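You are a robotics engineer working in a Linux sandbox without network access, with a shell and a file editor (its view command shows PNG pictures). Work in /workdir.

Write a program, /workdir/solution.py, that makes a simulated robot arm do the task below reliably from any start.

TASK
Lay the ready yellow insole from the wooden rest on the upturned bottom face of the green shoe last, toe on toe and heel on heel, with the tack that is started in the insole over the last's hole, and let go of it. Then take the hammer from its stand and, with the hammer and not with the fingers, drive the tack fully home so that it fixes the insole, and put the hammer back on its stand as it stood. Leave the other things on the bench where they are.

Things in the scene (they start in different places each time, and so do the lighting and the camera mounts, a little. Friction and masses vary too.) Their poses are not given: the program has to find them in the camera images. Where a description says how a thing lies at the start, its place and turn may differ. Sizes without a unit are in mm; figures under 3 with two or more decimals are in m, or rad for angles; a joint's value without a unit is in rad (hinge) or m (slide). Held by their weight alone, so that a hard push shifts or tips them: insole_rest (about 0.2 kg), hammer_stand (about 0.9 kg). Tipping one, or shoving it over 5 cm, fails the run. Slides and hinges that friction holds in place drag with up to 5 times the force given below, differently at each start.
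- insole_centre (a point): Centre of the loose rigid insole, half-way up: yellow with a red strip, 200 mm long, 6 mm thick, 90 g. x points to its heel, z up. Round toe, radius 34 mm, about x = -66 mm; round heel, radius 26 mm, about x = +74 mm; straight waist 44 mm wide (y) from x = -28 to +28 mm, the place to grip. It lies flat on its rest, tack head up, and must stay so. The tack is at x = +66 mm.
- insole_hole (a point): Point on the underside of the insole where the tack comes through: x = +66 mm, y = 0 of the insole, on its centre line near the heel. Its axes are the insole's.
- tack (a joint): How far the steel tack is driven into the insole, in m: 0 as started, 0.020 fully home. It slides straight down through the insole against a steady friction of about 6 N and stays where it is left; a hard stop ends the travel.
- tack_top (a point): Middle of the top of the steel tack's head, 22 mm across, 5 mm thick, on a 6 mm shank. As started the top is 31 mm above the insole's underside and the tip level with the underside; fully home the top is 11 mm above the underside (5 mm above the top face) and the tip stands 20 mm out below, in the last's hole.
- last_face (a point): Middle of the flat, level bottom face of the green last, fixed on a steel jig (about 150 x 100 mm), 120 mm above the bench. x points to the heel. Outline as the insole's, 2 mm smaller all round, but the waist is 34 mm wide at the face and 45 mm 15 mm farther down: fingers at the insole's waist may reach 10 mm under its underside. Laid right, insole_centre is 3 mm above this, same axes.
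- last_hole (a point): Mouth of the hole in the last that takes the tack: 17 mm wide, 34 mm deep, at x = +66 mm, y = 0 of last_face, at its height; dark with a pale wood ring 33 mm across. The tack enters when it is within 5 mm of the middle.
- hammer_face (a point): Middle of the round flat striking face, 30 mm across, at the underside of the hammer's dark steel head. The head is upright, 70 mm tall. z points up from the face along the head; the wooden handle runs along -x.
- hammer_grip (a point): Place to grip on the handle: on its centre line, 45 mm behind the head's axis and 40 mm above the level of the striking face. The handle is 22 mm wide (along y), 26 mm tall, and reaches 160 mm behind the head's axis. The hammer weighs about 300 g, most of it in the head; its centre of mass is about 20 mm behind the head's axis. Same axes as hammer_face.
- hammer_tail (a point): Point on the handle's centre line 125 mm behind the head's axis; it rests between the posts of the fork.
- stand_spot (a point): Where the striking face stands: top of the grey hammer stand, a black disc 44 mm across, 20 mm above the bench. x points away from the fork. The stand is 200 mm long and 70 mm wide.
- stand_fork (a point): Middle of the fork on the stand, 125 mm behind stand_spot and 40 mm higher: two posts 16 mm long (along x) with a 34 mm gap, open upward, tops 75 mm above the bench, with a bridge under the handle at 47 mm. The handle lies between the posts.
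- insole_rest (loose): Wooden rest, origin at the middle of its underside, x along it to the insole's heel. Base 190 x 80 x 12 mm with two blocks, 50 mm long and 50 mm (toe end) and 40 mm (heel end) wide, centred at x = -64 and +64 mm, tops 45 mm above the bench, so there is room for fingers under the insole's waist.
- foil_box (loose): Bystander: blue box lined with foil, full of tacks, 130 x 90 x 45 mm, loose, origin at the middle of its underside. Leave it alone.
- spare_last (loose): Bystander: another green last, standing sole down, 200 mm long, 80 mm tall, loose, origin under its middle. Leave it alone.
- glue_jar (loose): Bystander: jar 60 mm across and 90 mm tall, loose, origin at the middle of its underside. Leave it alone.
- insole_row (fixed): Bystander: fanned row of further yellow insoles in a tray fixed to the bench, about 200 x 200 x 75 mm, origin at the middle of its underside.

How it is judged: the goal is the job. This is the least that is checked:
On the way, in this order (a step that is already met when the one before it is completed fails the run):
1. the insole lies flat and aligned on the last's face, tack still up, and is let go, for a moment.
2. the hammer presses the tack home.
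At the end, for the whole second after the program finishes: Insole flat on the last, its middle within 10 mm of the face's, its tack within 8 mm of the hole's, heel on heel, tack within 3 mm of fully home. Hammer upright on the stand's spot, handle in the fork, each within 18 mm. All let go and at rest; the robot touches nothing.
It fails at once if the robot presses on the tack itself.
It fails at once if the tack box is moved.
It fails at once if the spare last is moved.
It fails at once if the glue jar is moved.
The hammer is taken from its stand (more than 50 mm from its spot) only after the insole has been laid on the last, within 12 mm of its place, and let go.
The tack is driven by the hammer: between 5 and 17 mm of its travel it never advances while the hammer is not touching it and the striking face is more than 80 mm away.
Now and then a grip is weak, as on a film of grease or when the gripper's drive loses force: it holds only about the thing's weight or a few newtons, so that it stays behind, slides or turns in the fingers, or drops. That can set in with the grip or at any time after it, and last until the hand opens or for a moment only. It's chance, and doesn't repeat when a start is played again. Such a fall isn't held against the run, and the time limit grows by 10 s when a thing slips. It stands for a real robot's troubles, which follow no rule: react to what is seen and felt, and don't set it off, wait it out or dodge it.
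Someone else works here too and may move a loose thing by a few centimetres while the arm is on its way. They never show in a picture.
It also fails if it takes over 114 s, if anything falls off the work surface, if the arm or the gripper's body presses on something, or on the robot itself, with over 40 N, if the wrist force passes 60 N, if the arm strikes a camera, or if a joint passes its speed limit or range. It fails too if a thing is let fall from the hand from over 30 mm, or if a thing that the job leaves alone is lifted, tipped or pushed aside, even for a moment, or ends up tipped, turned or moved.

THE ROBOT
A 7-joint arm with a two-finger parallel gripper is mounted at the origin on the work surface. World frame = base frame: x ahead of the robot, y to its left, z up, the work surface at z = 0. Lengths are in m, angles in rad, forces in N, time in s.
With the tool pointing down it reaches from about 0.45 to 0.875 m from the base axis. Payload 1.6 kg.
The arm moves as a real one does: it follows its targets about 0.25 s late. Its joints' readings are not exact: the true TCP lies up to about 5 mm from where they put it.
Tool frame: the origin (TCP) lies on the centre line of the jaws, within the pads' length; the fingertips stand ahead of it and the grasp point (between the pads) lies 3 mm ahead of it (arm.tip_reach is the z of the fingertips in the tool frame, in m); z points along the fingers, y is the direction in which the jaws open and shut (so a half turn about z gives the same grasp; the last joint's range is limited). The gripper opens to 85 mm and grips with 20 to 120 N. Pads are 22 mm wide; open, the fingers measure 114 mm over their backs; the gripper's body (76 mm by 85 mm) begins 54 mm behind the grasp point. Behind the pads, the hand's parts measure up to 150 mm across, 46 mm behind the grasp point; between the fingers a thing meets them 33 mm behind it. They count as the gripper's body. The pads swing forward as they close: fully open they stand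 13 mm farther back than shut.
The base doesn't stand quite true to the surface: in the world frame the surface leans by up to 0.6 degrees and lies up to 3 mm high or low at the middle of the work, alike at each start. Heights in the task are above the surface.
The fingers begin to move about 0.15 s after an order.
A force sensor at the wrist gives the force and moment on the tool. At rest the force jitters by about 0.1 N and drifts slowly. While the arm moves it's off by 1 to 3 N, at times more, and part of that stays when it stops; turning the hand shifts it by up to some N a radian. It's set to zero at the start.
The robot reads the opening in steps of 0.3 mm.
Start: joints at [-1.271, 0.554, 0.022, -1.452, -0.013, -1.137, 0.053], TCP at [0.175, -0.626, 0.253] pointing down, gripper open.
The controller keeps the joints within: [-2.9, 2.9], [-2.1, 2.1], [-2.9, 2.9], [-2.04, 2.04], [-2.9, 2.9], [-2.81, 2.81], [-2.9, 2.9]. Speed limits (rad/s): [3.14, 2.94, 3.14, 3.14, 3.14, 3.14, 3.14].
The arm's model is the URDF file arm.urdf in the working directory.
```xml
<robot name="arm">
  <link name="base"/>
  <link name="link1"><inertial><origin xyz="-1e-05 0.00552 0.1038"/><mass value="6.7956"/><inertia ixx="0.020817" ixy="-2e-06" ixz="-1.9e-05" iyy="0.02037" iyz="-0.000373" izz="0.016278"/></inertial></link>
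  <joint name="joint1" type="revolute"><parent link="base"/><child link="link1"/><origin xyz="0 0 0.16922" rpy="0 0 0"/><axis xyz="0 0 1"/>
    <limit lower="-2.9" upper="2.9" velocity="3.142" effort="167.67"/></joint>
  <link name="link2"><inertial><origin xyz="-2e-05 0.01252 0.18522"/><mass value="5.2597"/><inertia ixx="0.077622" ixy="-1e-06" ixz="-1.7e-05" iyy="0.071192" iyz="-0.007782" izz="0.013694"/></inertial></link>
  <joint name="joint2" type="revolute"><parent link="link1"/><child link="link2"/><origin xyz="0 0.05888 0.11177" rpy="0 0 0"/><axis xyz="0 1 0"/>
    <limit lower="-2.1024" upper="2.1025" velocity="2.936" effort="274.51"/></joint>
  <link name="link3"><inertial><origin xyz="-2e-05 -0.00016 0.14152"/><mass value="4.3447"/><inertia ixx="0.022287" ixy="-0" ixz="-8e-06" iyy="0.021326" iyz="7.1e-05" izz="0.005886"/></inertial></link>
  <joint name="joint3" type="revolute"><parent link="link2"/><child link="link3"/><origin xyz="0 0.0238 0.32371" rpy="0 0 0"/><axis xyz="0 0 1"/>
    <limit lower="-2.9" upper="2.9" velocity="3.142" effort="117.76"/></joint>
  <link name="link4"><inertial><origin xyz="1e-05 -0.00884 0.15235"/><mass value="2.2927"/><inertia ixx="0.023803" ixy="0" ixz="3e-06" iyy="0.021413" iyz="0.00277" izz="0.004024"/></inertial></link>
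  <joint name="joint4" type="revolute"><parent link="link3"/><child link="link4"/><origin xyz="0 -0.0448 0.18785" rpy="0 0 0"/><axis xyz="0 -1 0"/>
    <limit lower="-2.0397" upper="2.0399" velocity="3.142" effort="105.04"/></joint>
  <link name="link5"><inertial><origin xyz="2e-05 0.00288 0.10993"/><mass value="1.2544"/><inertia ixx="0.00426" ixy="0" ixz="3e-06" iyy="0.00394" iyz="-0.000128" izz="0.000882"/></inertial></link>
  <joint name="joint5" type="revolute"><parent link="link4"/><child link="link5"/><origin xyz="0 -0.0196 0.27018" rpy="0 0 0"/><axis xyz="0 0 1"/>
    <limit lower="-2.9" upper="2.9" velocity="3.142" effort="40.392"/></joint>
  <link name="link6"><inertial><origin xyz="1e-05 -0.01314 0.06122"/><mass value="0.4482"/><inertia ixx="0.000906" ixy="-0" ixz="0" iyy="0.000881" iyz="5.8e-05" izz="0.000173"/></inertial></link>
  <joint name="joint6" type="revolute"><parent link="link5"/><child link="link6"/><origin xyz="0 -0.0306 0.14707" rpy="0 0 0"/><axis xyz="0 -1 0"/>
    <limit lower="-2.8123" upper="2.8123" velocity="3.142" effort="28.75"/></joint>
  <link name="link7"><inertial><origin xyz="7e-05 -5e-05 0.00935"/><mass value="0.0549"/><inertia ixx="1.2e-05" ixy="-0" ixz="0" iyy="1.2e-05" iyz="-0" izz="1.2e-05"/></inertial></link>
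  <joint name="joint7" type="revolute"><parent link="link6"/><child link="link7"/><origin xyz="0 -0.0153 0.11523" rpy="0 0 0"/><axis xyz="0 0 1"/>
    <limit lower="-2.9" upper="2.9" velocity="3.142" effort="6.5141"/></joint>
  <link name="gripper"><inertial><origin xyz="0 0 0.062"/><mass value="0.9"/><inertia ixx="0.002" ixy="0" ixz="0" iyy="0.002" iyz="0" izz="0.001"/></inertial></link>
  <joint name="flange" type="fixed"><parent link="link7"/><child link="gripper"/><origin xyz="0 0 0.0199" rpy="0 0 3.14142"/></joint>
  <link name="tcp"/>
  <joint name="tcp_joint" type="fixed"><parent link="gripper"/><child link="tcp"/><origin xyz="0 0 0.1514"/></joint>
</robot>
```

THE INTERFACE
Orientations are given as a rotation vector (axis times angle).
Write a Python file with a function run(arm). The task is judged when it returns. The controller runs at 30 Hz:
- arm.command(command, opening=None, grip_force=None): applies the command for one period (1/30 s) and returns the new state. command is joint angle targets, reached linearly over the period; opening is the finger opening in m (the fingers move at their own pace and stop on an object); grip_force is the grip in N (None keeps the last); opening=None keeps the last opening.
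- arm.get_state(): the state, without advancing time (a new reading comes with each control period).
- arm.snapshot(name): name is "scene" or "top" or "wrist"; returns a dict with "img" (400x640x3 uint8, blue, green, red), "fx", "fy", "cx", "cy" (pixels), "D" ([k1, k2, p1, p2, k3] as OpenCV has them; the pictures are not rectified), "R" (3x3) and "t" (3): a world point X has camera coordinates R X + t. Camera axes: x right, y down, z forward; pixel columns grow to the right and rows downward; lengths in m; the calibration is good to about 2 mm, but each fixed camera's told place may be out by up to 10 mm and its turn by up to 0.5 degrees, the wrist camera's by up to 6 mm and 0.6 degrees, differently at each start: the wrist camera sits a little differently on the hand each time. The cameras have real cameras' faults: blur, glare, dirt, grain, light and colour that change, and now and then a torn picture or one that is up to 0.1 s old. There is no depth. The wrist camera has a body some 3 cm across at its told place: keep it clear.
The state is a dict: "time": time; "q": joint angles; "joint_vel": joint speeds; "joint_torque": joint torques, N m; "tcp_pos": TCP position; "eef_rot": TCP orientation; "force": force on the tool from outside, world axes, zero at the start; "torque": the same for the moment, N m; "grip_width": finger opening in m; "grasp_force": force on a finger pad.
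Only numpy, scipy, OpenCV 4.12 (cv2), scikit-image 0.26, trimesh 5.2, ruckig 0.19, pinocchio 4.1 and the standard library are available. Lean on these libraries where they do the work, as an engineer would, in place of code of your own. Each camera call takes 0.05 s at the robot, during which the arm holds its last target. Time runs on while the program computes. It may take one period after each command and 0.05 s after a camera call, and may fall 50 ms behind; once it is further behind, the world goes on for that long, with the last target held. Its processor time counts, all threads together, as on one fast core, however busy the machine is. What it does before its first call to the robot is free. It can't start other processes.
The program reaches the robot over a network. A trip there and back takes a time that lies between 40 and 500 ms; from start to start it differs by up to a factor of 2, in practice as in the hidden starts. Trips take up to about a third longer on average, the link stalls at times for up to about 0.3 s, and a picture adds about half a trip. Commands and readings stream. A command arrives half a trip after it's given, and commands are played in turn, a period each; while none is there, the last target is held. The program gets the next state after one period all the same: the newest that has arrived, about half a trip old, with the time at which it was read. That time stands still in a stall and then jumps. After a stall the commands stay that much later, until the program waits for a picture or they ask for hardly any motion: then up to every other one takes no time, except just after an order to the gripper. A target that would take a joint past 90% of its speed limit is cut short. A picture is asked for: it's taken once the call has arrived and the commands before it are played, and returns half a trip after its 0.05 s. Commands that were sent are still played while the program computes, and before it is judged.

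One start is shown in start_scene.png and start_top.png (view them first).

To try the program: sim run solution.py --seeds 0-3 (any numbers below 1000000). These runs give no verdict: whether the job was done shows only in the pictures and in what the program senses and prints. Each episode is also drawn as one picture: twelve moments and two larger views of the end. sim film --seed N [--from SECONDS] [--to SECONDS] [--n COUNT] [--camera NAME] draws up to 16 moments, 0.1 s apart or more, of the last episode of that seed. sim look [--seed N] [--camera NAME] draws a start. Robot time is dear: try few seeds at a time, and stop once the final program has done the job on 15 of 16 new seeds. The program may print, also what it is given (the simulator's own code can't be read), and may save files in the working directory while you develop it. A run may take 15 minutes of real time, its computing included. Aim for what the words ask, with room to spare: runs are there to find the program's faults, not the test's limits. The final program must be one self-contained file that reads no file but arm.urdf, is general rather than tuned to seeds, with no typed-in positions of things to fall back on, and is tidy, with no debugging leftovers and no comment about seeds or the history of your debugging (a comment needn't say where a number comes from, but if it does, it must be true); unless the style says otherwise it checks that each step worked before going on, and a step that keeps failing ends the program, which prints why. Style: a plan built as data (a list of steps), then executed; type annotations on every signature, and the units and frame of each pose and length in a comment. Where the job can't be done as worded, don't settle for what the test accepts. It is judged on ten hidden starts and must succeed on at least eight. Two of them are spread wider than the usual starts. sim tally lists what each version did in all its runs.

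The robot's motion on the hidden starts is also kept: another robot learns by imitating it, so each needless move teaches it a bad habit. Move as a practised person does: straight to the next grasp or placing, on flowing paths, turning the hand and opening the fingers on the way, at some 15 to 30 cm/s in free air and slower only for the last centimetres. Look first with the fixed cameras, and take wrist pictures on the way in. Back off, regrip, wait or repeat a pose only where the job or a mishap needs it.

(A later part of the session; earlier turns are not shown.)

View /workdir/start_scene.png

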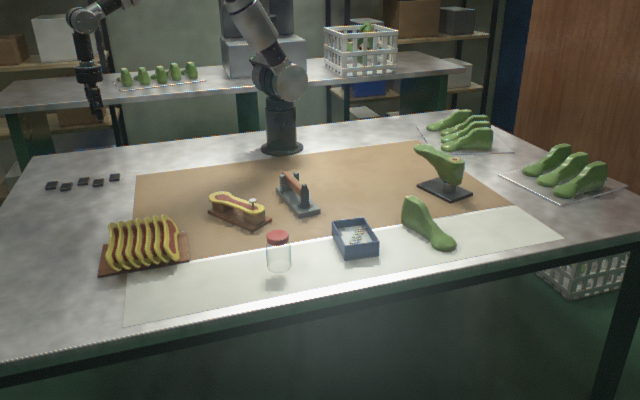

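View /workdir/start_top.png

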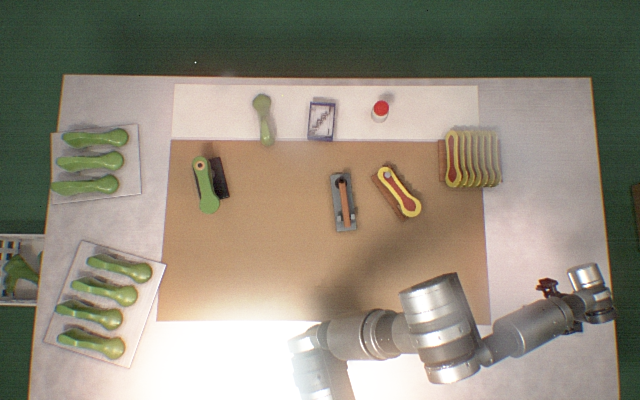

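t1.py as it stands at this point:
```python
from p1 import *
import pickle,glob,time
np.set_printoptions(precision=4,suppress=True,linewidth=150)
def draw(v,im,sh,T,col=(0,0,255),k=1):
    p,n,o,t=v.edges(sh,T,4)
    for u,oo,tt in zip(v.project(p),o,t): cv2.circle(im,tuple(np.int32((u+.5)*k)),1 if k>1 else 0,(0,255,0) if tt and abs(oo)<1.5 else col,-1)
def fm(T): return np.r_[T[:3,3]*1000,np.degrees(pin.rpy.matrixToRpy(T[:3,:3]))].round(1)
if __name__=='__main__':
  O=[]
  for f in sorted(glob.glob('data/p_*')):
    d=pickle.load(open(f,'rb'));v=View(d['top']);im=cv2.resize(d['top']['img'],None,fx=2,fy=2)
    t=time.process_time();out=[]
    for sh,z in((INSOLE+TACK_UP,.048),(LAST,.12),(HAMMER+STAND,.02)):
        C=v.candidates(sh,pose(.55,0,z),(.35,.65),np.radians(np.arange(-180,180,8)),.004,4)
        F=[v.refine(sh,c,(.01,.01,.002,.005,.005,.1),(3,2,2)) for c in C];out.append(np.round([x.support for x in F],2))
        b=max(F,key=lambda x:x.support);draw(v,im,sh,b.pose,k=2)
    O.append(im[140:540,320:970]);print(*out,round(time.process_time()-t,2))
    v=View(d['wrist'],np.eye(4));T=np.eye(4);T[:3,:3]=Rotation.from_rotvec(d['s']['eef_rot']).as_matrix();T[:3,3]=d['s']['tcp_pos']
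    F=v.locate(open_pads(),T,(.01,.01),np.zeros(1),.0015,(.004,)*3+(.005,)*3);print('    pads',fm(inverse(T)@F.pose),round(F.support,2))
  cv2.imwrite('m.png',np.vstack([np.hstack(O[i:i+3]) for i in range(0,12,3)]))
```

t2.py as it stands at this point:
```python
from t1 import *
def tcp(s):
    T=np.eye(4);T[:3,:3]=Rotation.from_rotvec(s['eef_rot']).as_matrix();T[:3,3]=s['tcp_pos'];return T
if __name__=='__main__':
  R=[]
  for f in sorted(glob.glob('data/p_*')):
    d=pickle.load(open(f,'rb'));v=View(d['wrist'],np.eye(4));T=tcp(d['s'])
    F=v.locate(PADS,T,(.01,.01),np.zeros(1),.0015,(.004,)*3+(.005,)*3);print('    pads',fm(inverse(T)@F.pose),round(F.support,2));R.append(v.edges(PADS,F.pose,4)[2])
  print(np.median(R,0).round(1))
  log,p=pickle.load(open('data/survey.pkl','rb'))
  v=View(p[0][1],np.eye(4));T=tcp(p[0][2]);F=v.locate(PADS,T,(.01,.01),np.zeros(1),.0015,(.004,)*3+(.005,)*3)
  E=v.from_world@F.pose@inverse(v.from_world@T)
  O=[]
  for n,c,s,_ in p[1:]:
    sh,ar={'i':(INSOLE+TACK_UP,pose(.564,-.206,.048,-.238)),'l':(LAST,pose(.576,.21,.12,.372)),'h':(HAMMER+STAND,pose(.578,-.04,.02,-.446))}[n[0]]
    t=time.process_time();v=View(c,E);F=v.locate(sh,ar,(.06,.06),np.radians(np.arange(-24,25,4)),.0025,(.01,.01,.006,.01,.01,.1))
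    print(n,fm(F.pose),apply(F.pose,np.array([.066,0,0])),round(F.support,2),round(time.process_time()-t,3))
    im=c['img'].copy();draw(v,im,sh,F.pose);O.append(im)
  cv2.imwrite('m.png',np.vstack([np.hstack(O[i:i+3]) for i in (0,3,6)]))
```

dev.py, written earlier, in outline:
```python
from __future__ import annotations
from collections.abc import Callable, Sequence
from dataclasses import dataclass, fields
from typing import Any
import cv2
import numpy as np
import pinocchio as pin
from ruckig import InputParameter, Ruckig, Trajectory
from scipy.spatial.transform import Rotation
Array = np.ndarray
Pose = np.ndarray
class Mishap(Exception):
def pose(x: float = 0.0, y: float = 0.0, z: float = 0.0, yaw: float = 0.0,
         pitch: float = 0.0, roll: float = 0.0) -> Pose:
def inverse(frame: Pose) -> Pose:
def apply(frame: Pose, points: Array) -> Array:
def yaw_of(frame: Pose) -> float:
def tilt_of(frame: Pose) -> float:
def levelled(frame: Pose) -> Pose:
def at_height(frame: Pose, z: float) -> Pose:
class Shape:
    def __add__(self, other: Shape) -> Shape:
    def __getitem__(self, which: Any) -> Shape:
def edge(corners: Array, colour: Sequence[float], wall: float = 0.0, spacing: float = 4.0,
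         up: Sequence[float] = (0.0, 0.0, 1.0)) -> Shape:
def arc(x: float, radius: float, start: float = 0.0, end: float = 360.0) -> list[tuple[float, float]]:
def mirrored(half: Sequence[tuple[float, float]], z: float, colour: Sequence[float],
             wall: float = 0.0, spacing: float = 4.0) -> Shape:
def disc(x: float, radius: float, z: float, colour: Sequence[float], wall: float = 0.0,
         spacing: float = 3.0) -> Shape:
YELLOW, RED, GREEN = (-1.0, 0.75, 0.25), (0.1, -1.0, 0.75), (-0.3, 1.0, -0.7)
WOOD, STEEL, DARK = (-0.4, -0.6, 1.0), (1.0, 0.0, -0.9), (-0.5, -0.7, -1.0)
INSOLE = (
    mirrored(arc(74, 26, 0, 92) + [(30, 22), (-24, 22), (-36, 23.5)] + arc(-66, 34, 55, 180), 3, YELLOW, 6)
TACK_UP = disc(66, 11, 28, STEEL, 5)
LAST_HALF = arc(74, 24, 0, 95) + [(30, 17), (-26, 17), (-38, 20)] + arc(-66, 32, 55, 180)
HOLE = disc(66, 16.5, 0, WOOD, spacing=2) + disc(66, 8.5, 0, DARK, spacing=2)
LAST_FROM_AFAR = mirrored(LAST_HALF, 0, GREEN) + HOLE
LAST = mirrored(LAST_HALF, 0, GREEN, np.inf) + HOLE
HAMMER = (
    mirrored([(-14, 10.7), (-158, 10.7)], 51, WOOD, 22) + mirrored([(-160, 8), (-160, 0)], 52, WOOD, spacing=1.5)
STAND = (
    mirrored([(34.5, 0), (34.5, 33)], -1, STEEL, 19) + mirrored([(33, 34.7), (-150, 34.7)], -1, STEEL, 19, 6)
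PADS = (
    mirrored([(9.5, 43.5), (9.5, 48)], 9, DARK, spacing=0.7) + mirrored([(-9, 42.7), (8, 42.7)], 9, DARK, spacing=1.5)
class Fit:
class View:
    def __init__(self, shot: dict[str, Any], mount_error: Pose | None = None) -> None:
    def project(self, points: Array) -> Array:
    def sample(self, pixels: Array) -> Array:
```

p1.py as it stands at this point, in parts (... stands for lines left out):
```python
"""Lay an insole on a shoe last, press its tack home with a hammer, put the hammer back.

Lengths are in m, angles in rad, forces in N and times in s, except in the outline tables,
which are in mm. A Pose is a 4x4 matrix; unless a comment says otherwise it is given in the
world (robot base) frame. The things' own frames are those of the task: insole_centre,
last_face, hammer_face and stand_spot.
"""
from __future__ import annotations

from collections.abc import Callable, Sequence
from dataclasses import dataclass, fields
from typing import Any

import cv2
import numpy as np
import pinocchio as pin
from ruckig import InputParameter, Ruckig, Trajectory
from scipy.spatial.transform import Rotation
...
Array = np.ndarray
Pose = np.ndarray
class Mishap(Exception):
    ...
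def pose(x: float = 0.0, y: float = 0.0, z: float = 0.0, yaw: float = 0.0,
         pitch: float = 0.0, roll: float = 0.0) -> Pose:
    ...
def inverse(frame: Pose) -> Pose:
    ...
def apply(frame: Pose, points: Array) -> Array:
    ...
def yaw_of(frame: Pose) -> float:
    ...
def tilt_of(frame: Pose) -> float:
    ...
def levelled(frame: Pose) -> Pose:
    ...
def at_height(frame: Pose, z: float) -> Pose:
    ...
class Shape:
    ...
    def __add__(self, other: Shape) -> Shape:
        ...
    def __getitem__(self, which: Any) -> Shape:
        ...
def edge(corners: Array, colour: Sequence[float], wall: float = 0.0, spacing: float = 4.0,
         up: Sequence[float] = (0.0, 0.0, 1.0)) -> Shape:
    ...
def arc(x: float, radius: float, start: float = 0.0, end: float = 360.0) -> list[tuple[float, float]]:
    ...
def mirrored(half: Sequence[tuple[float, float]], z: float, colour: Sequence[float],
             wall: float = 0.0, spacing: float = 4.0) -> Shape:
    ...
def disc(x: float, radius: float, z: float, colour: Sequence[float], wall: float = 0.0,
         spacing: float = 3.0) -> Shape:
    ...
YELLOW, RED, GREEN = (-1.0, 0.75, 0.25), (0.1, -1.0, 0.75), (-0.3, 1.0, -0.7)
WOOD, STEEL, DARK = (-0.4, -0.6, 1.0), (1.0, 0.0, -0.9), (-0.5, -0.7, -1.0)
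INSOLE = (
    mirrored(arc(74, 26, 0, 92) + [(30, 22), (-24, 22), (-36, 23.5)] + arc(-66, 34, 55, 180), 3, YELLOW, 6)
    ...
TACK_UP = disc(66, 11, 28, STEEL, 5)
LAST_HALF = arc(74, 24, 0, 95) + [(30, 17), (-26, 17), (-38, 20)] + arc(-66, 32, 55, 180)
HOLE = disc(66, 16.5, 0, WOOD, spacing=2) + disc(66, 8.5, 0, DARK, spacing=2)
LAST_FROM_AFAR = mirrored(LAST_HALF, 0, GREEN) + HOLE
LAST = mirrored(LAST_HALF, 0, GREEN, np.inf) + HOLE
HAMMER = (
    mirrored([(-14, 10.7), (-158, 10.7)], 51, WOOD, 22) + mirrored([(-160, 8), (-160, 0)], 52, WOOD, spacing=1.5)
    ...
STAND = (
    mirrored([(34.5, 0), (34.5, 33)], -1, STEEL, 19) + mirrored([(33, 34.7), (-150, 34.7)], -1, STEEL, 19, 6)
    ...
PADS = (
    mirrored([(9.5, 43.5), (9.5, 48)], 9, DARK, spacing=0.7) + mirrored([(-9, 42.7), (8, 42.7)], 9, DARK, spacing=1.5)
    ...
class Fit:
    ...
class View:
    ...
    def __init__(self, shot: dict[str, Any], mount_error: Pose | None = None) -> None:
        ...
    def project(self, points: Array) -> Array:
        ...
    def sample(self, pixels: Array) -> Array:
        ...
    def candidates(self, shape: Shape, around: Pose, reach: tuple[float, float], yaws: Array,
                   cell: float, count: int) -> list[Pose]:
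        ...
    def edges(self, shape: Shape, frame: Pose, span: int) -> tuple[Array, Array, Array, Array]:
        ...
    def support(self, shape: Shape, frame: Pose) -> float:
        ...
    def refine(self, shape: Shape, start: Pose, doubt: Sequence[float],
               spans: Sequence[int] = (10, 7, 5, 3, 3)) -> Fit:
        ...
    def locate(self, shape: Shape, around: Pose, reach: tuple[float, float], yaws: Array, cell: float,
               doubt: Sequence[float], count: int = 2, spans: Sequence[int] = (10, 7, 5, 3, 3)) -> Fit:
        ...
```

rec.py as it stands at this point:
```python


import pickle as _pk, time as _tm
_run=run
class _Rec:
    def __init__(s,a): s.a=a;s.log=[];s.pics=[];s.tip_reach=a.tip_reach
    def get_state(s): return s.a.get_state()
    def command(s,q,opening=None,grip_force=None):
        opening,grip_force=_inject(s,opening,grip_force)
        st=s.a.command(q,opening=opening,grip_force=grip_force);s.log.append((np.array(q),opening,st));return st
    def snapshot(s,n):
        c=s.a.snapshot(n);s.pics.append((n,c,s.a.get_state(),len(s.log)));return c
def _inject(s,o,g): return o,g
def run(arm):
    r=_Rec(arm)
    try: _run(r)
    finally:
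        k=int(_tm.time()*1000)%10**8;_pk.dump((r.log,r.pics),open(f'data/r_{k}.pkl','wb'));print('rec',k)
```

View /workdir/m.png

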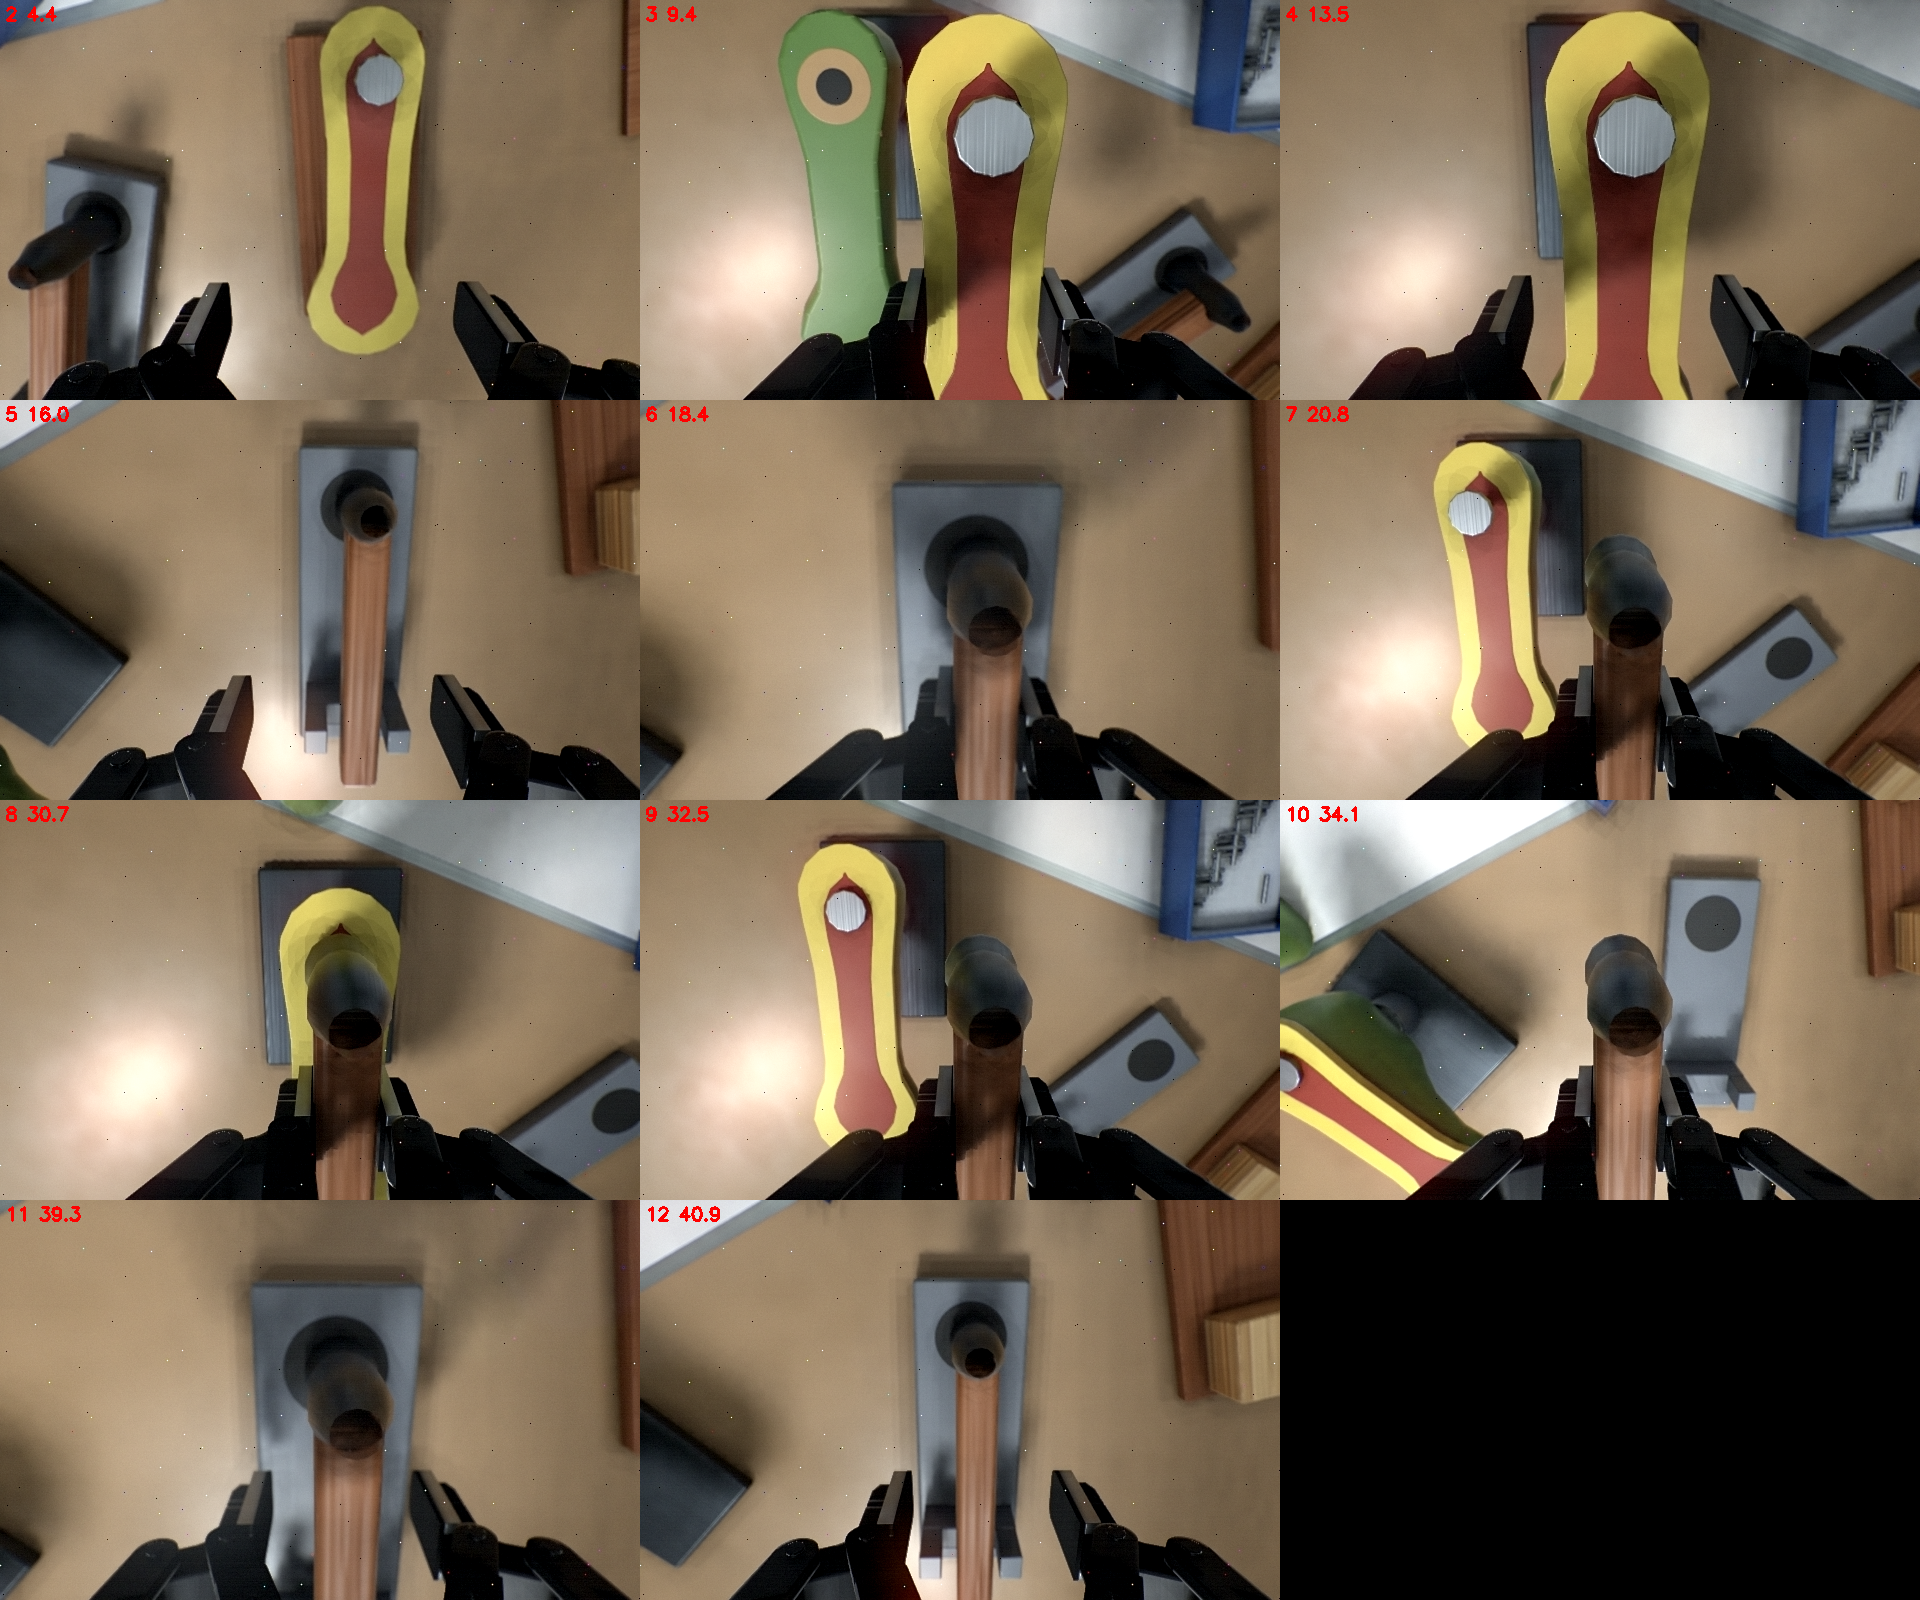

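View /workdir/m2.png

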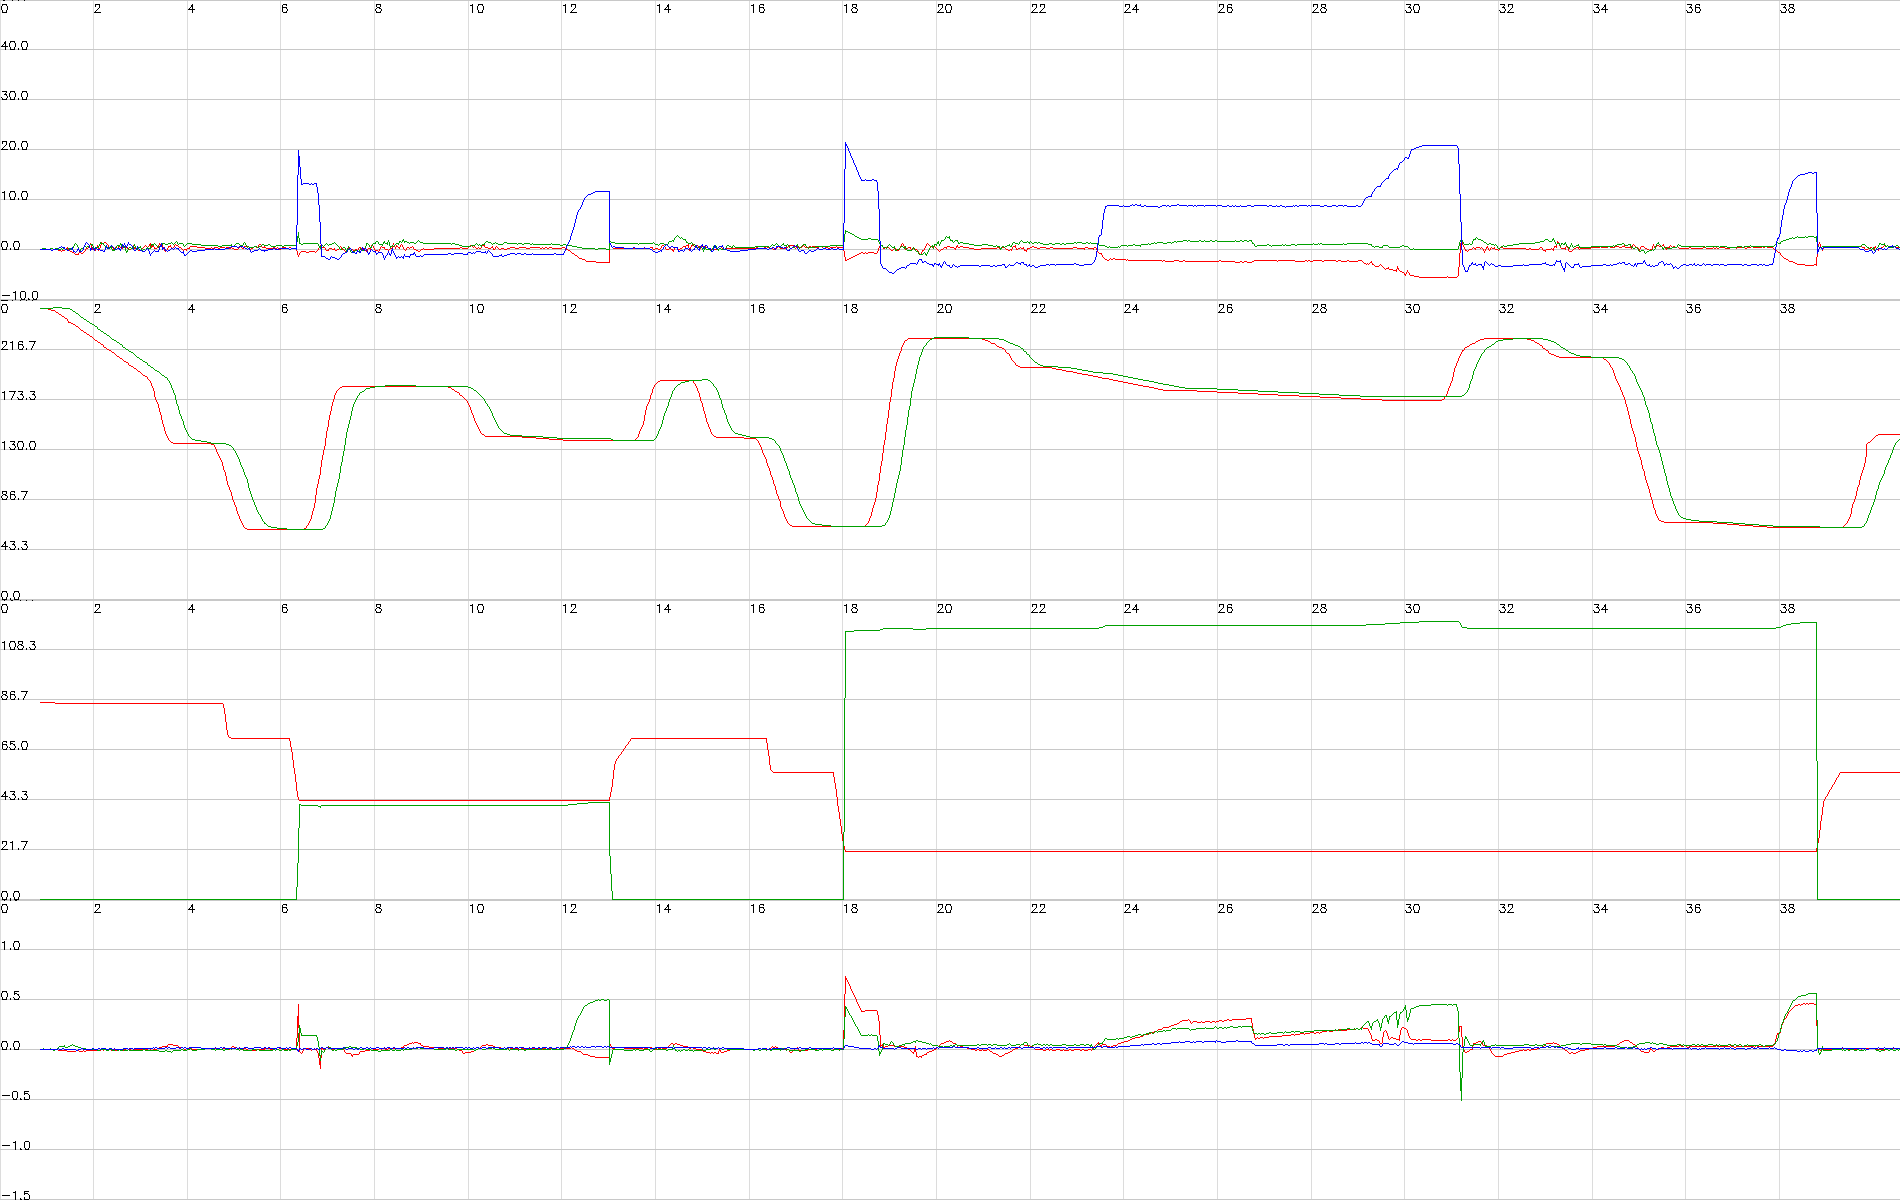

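```bash
cd /workdir; cat > t4.py <<'E'
exec(open('p1.py').read().replace('from __future__ import annotations',''));exec(open('p2.py').read())
from t1 import draw,fm
from t2 import tcp
import pickle,kin
def load(k):
    log,p=pickle.load(open(f'data/r_{k}.pkl','rb'))
    i=[x[0] for x in p].index('wrist')
    v=View(p[i][1],np.eye(4));T=tcp(p[i][2]);F=v.locate(PADS,T,(.01,.01),np.zeros(1),.0015,(.004,)*3+(.005,)*3)
    E=v.from_world@F.pose@inverse(v.from_world@T);hc=v.from_world@T@TURN_OVER
    def V(i):
        v=View(p[i][1],E);return v,inverse(v.from_world)@E@hc
    return log,p,V
if __name__=='__main__':
  O=[]
  for k in (20263518,20267890):
    log,p,V=load(k)
    for i in range(20,len(log)):
        q,_,s=log[i]
        if np.abs(q-log[i-14][0]).max()<1e-7 and np.abs(q-log[min(i+1,len(log)-1)][0]).max()>0 and s['force'][2]>5:
            J=pin.computeFrameJacobian(kin.M,kin.D,q,kin.F,pin.LOCAL_WORLD_ALIGNED);tau=J[:3].T@s['force']
            print(s['tcp_pos'],s['force'],(s['q']-q)*1e3,tau,(s['tcp_pos']-kin.fk(q)[:3,3])*1e3)
    HEAD=mirrored(arc(0,15,0,100),8,DARK,8,1.5)+mirrored(arc(0,13.5,85,125),46,DARK,0,1.5)+mirrored(arc(0,7.5,110,180),70,DARK,0,1)+mirrored([(-20,10.7),(-60,10.7)],51,WOOD,0,2)
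    for i in (7,10):
        v,h=V(i);im=cv2.resize((255*(p[i][1]['img']/255)**.6).astype('u1'),None,fx=4,fy=4,interpolation=cv2.INTER_CUBIC);draw(v,im,HEAD,h@pose(.045,0,-.043),k=4);O.append(im[450:,1130:1630])
  cv2.imwrite('m.png',np.hstack(O))
E
python t4.py
```

View /workdir/m.png

```text
Traceback (most recent call last):
  File "/workdir/t4.py", line 1, in <module>
    exec(open('p1.py').read().replace('from __future__ import annotations',''));exec(open('p2.py').read())
    ~~~~^^^^^^^^^^^^^^^^^^^^^^^^^^^^^^^^^^^^^^^^^^^^^^^^^^^^^^^^^^^^^^^^^^^^^^^
  File "<string>", line 71, in <module>
  File "<string>", line 79, in Shape
NameError: name 'Shape' is not defined
```

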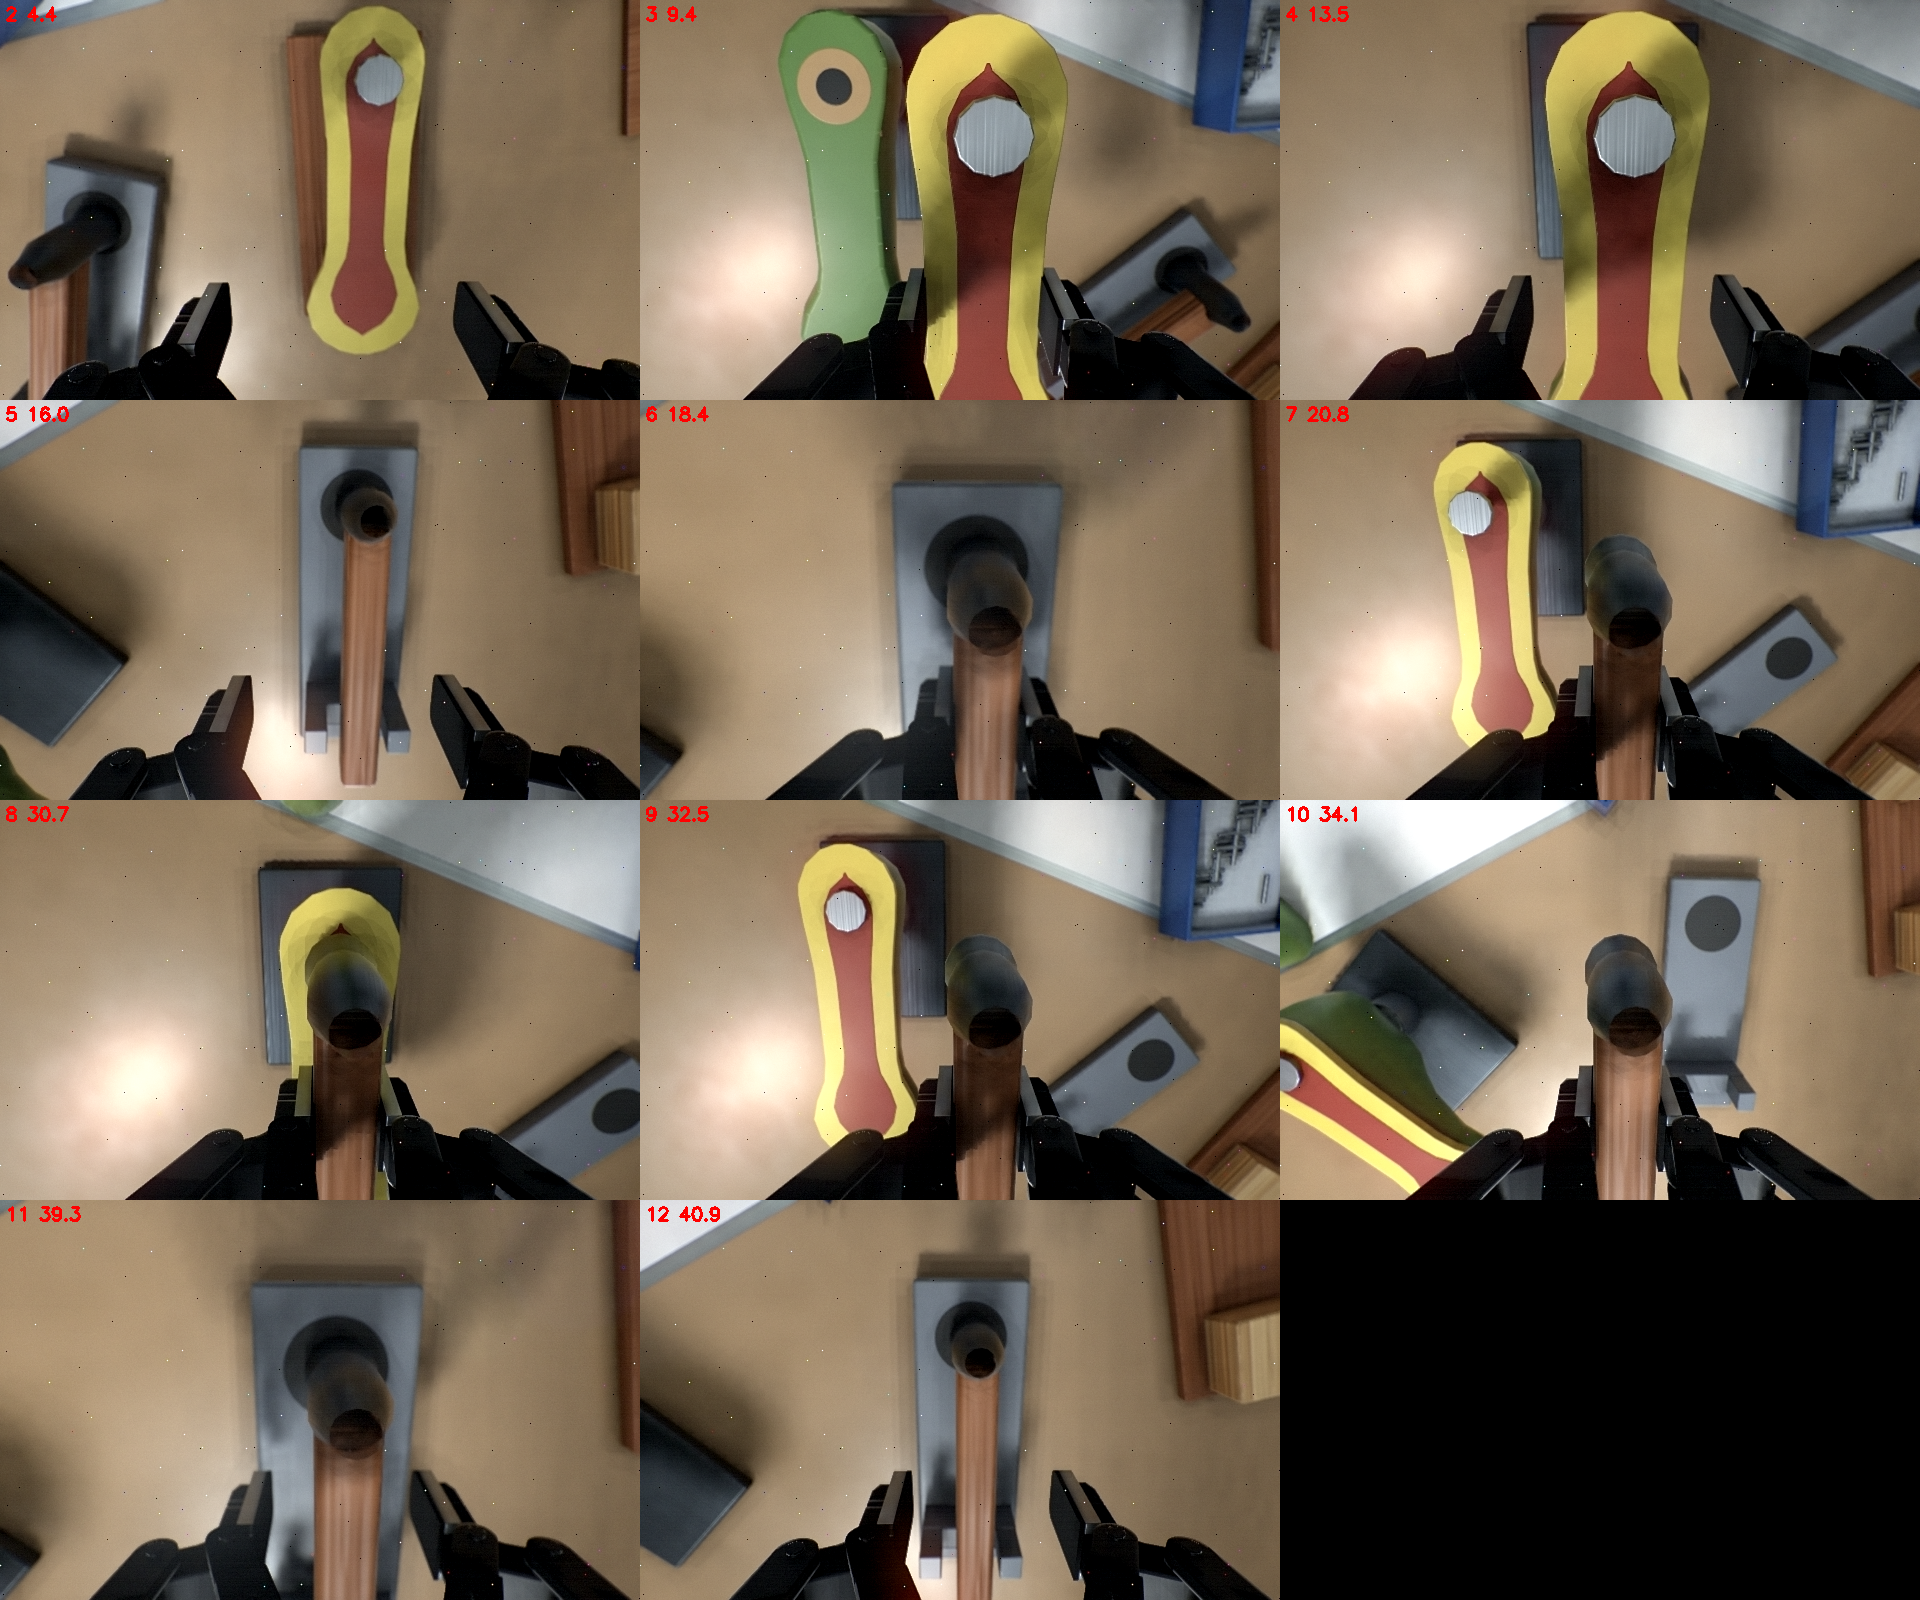

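```bash
cd /workdir; sed -i '1s/.*/from dev import */' t4.py; python t4.py
```

View /workdir/m.png

```text
[ 0.5753 -0.2298  0.0606] [-0.956   1.1451 17.8129] [ 0.0312 -0.3286 -0.1284  0.3827 -0.01   -0.0721  0.0059] [  0.4389 -10.7362  -0.9576   4.1372  -0.3505  -0.3666  -0.    ] [ 0.237  -0.1467  0.3186]
[ 0.5525 -0.0402  0.0633] [-2.2899  3.6997 21.3542] [ 0.1245 -0.4261 -0.1728  0.3649  0.055  -0.473  -0.1626] [  1.9513 -11.2718  -0.1711   3.7216   0.093   -0.7884   0.    ] [0.1757 0.0022 0.3375]
[0.6065 0.1997 0.1831] [-2.5396  1.572   8.7808] [ 0.0468 -1.8962 -0.1509  2.0478 -0.1589 -1.2257 -0.0246] [ 1.4587 -5.4123  0.6582  2.0885  0.2751 -0.5213 -0.    ] [0.868  0.2261 1.9335]
[0.6072 0.1999 0.176 ] [-5.5962 -0.0958 20.7092] [ 0.1684 -3.7384 -0.4371  3.8104 -0.2281 -2.7529 -0.0177] [  1.0583 -12.6201  -0.6928   4.2995  -0.1959  -1.5095   0.    ] [1.5511 0.3718 3.7264]
[0.5218 0.3738 0.066 ] [-1.4522  0.3512 16.7713] [ 0.0396 -0.2442 -0.113   0.3531 -0.3024  0.0036  0.0115] [  0.7259 -10.5506  -0.6258   4.3117  -0.2704  -0.2654   0.    ] [0.2711 0.0803 0.2771]
[ 0.4945 -0.2757  0.0617] [ 0.1687  1.9611 13.2288] [ 0.158  -0.4137 -0.2485  0.2962  0.0443 -0.2921 -0.0879] [ 1.016  -7.3149 -0.1217  2.8461 -0.0269 -0.2359 -0.    ] [ 0.1405 -0.1099  0.3266]
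[ 0.6196 -0.0234  0.1739] [-3.5915  0.3792 16.2089] [ 0.0096 -2.0339  0.0622  1.7729 -0.0148 -2.0563 -0.0698] [ 0.1504 -9.6391 -1.088   3.5166 -0.4071 -1.0283 -0.    ] [0.5835 0.0423 1.8512]
```

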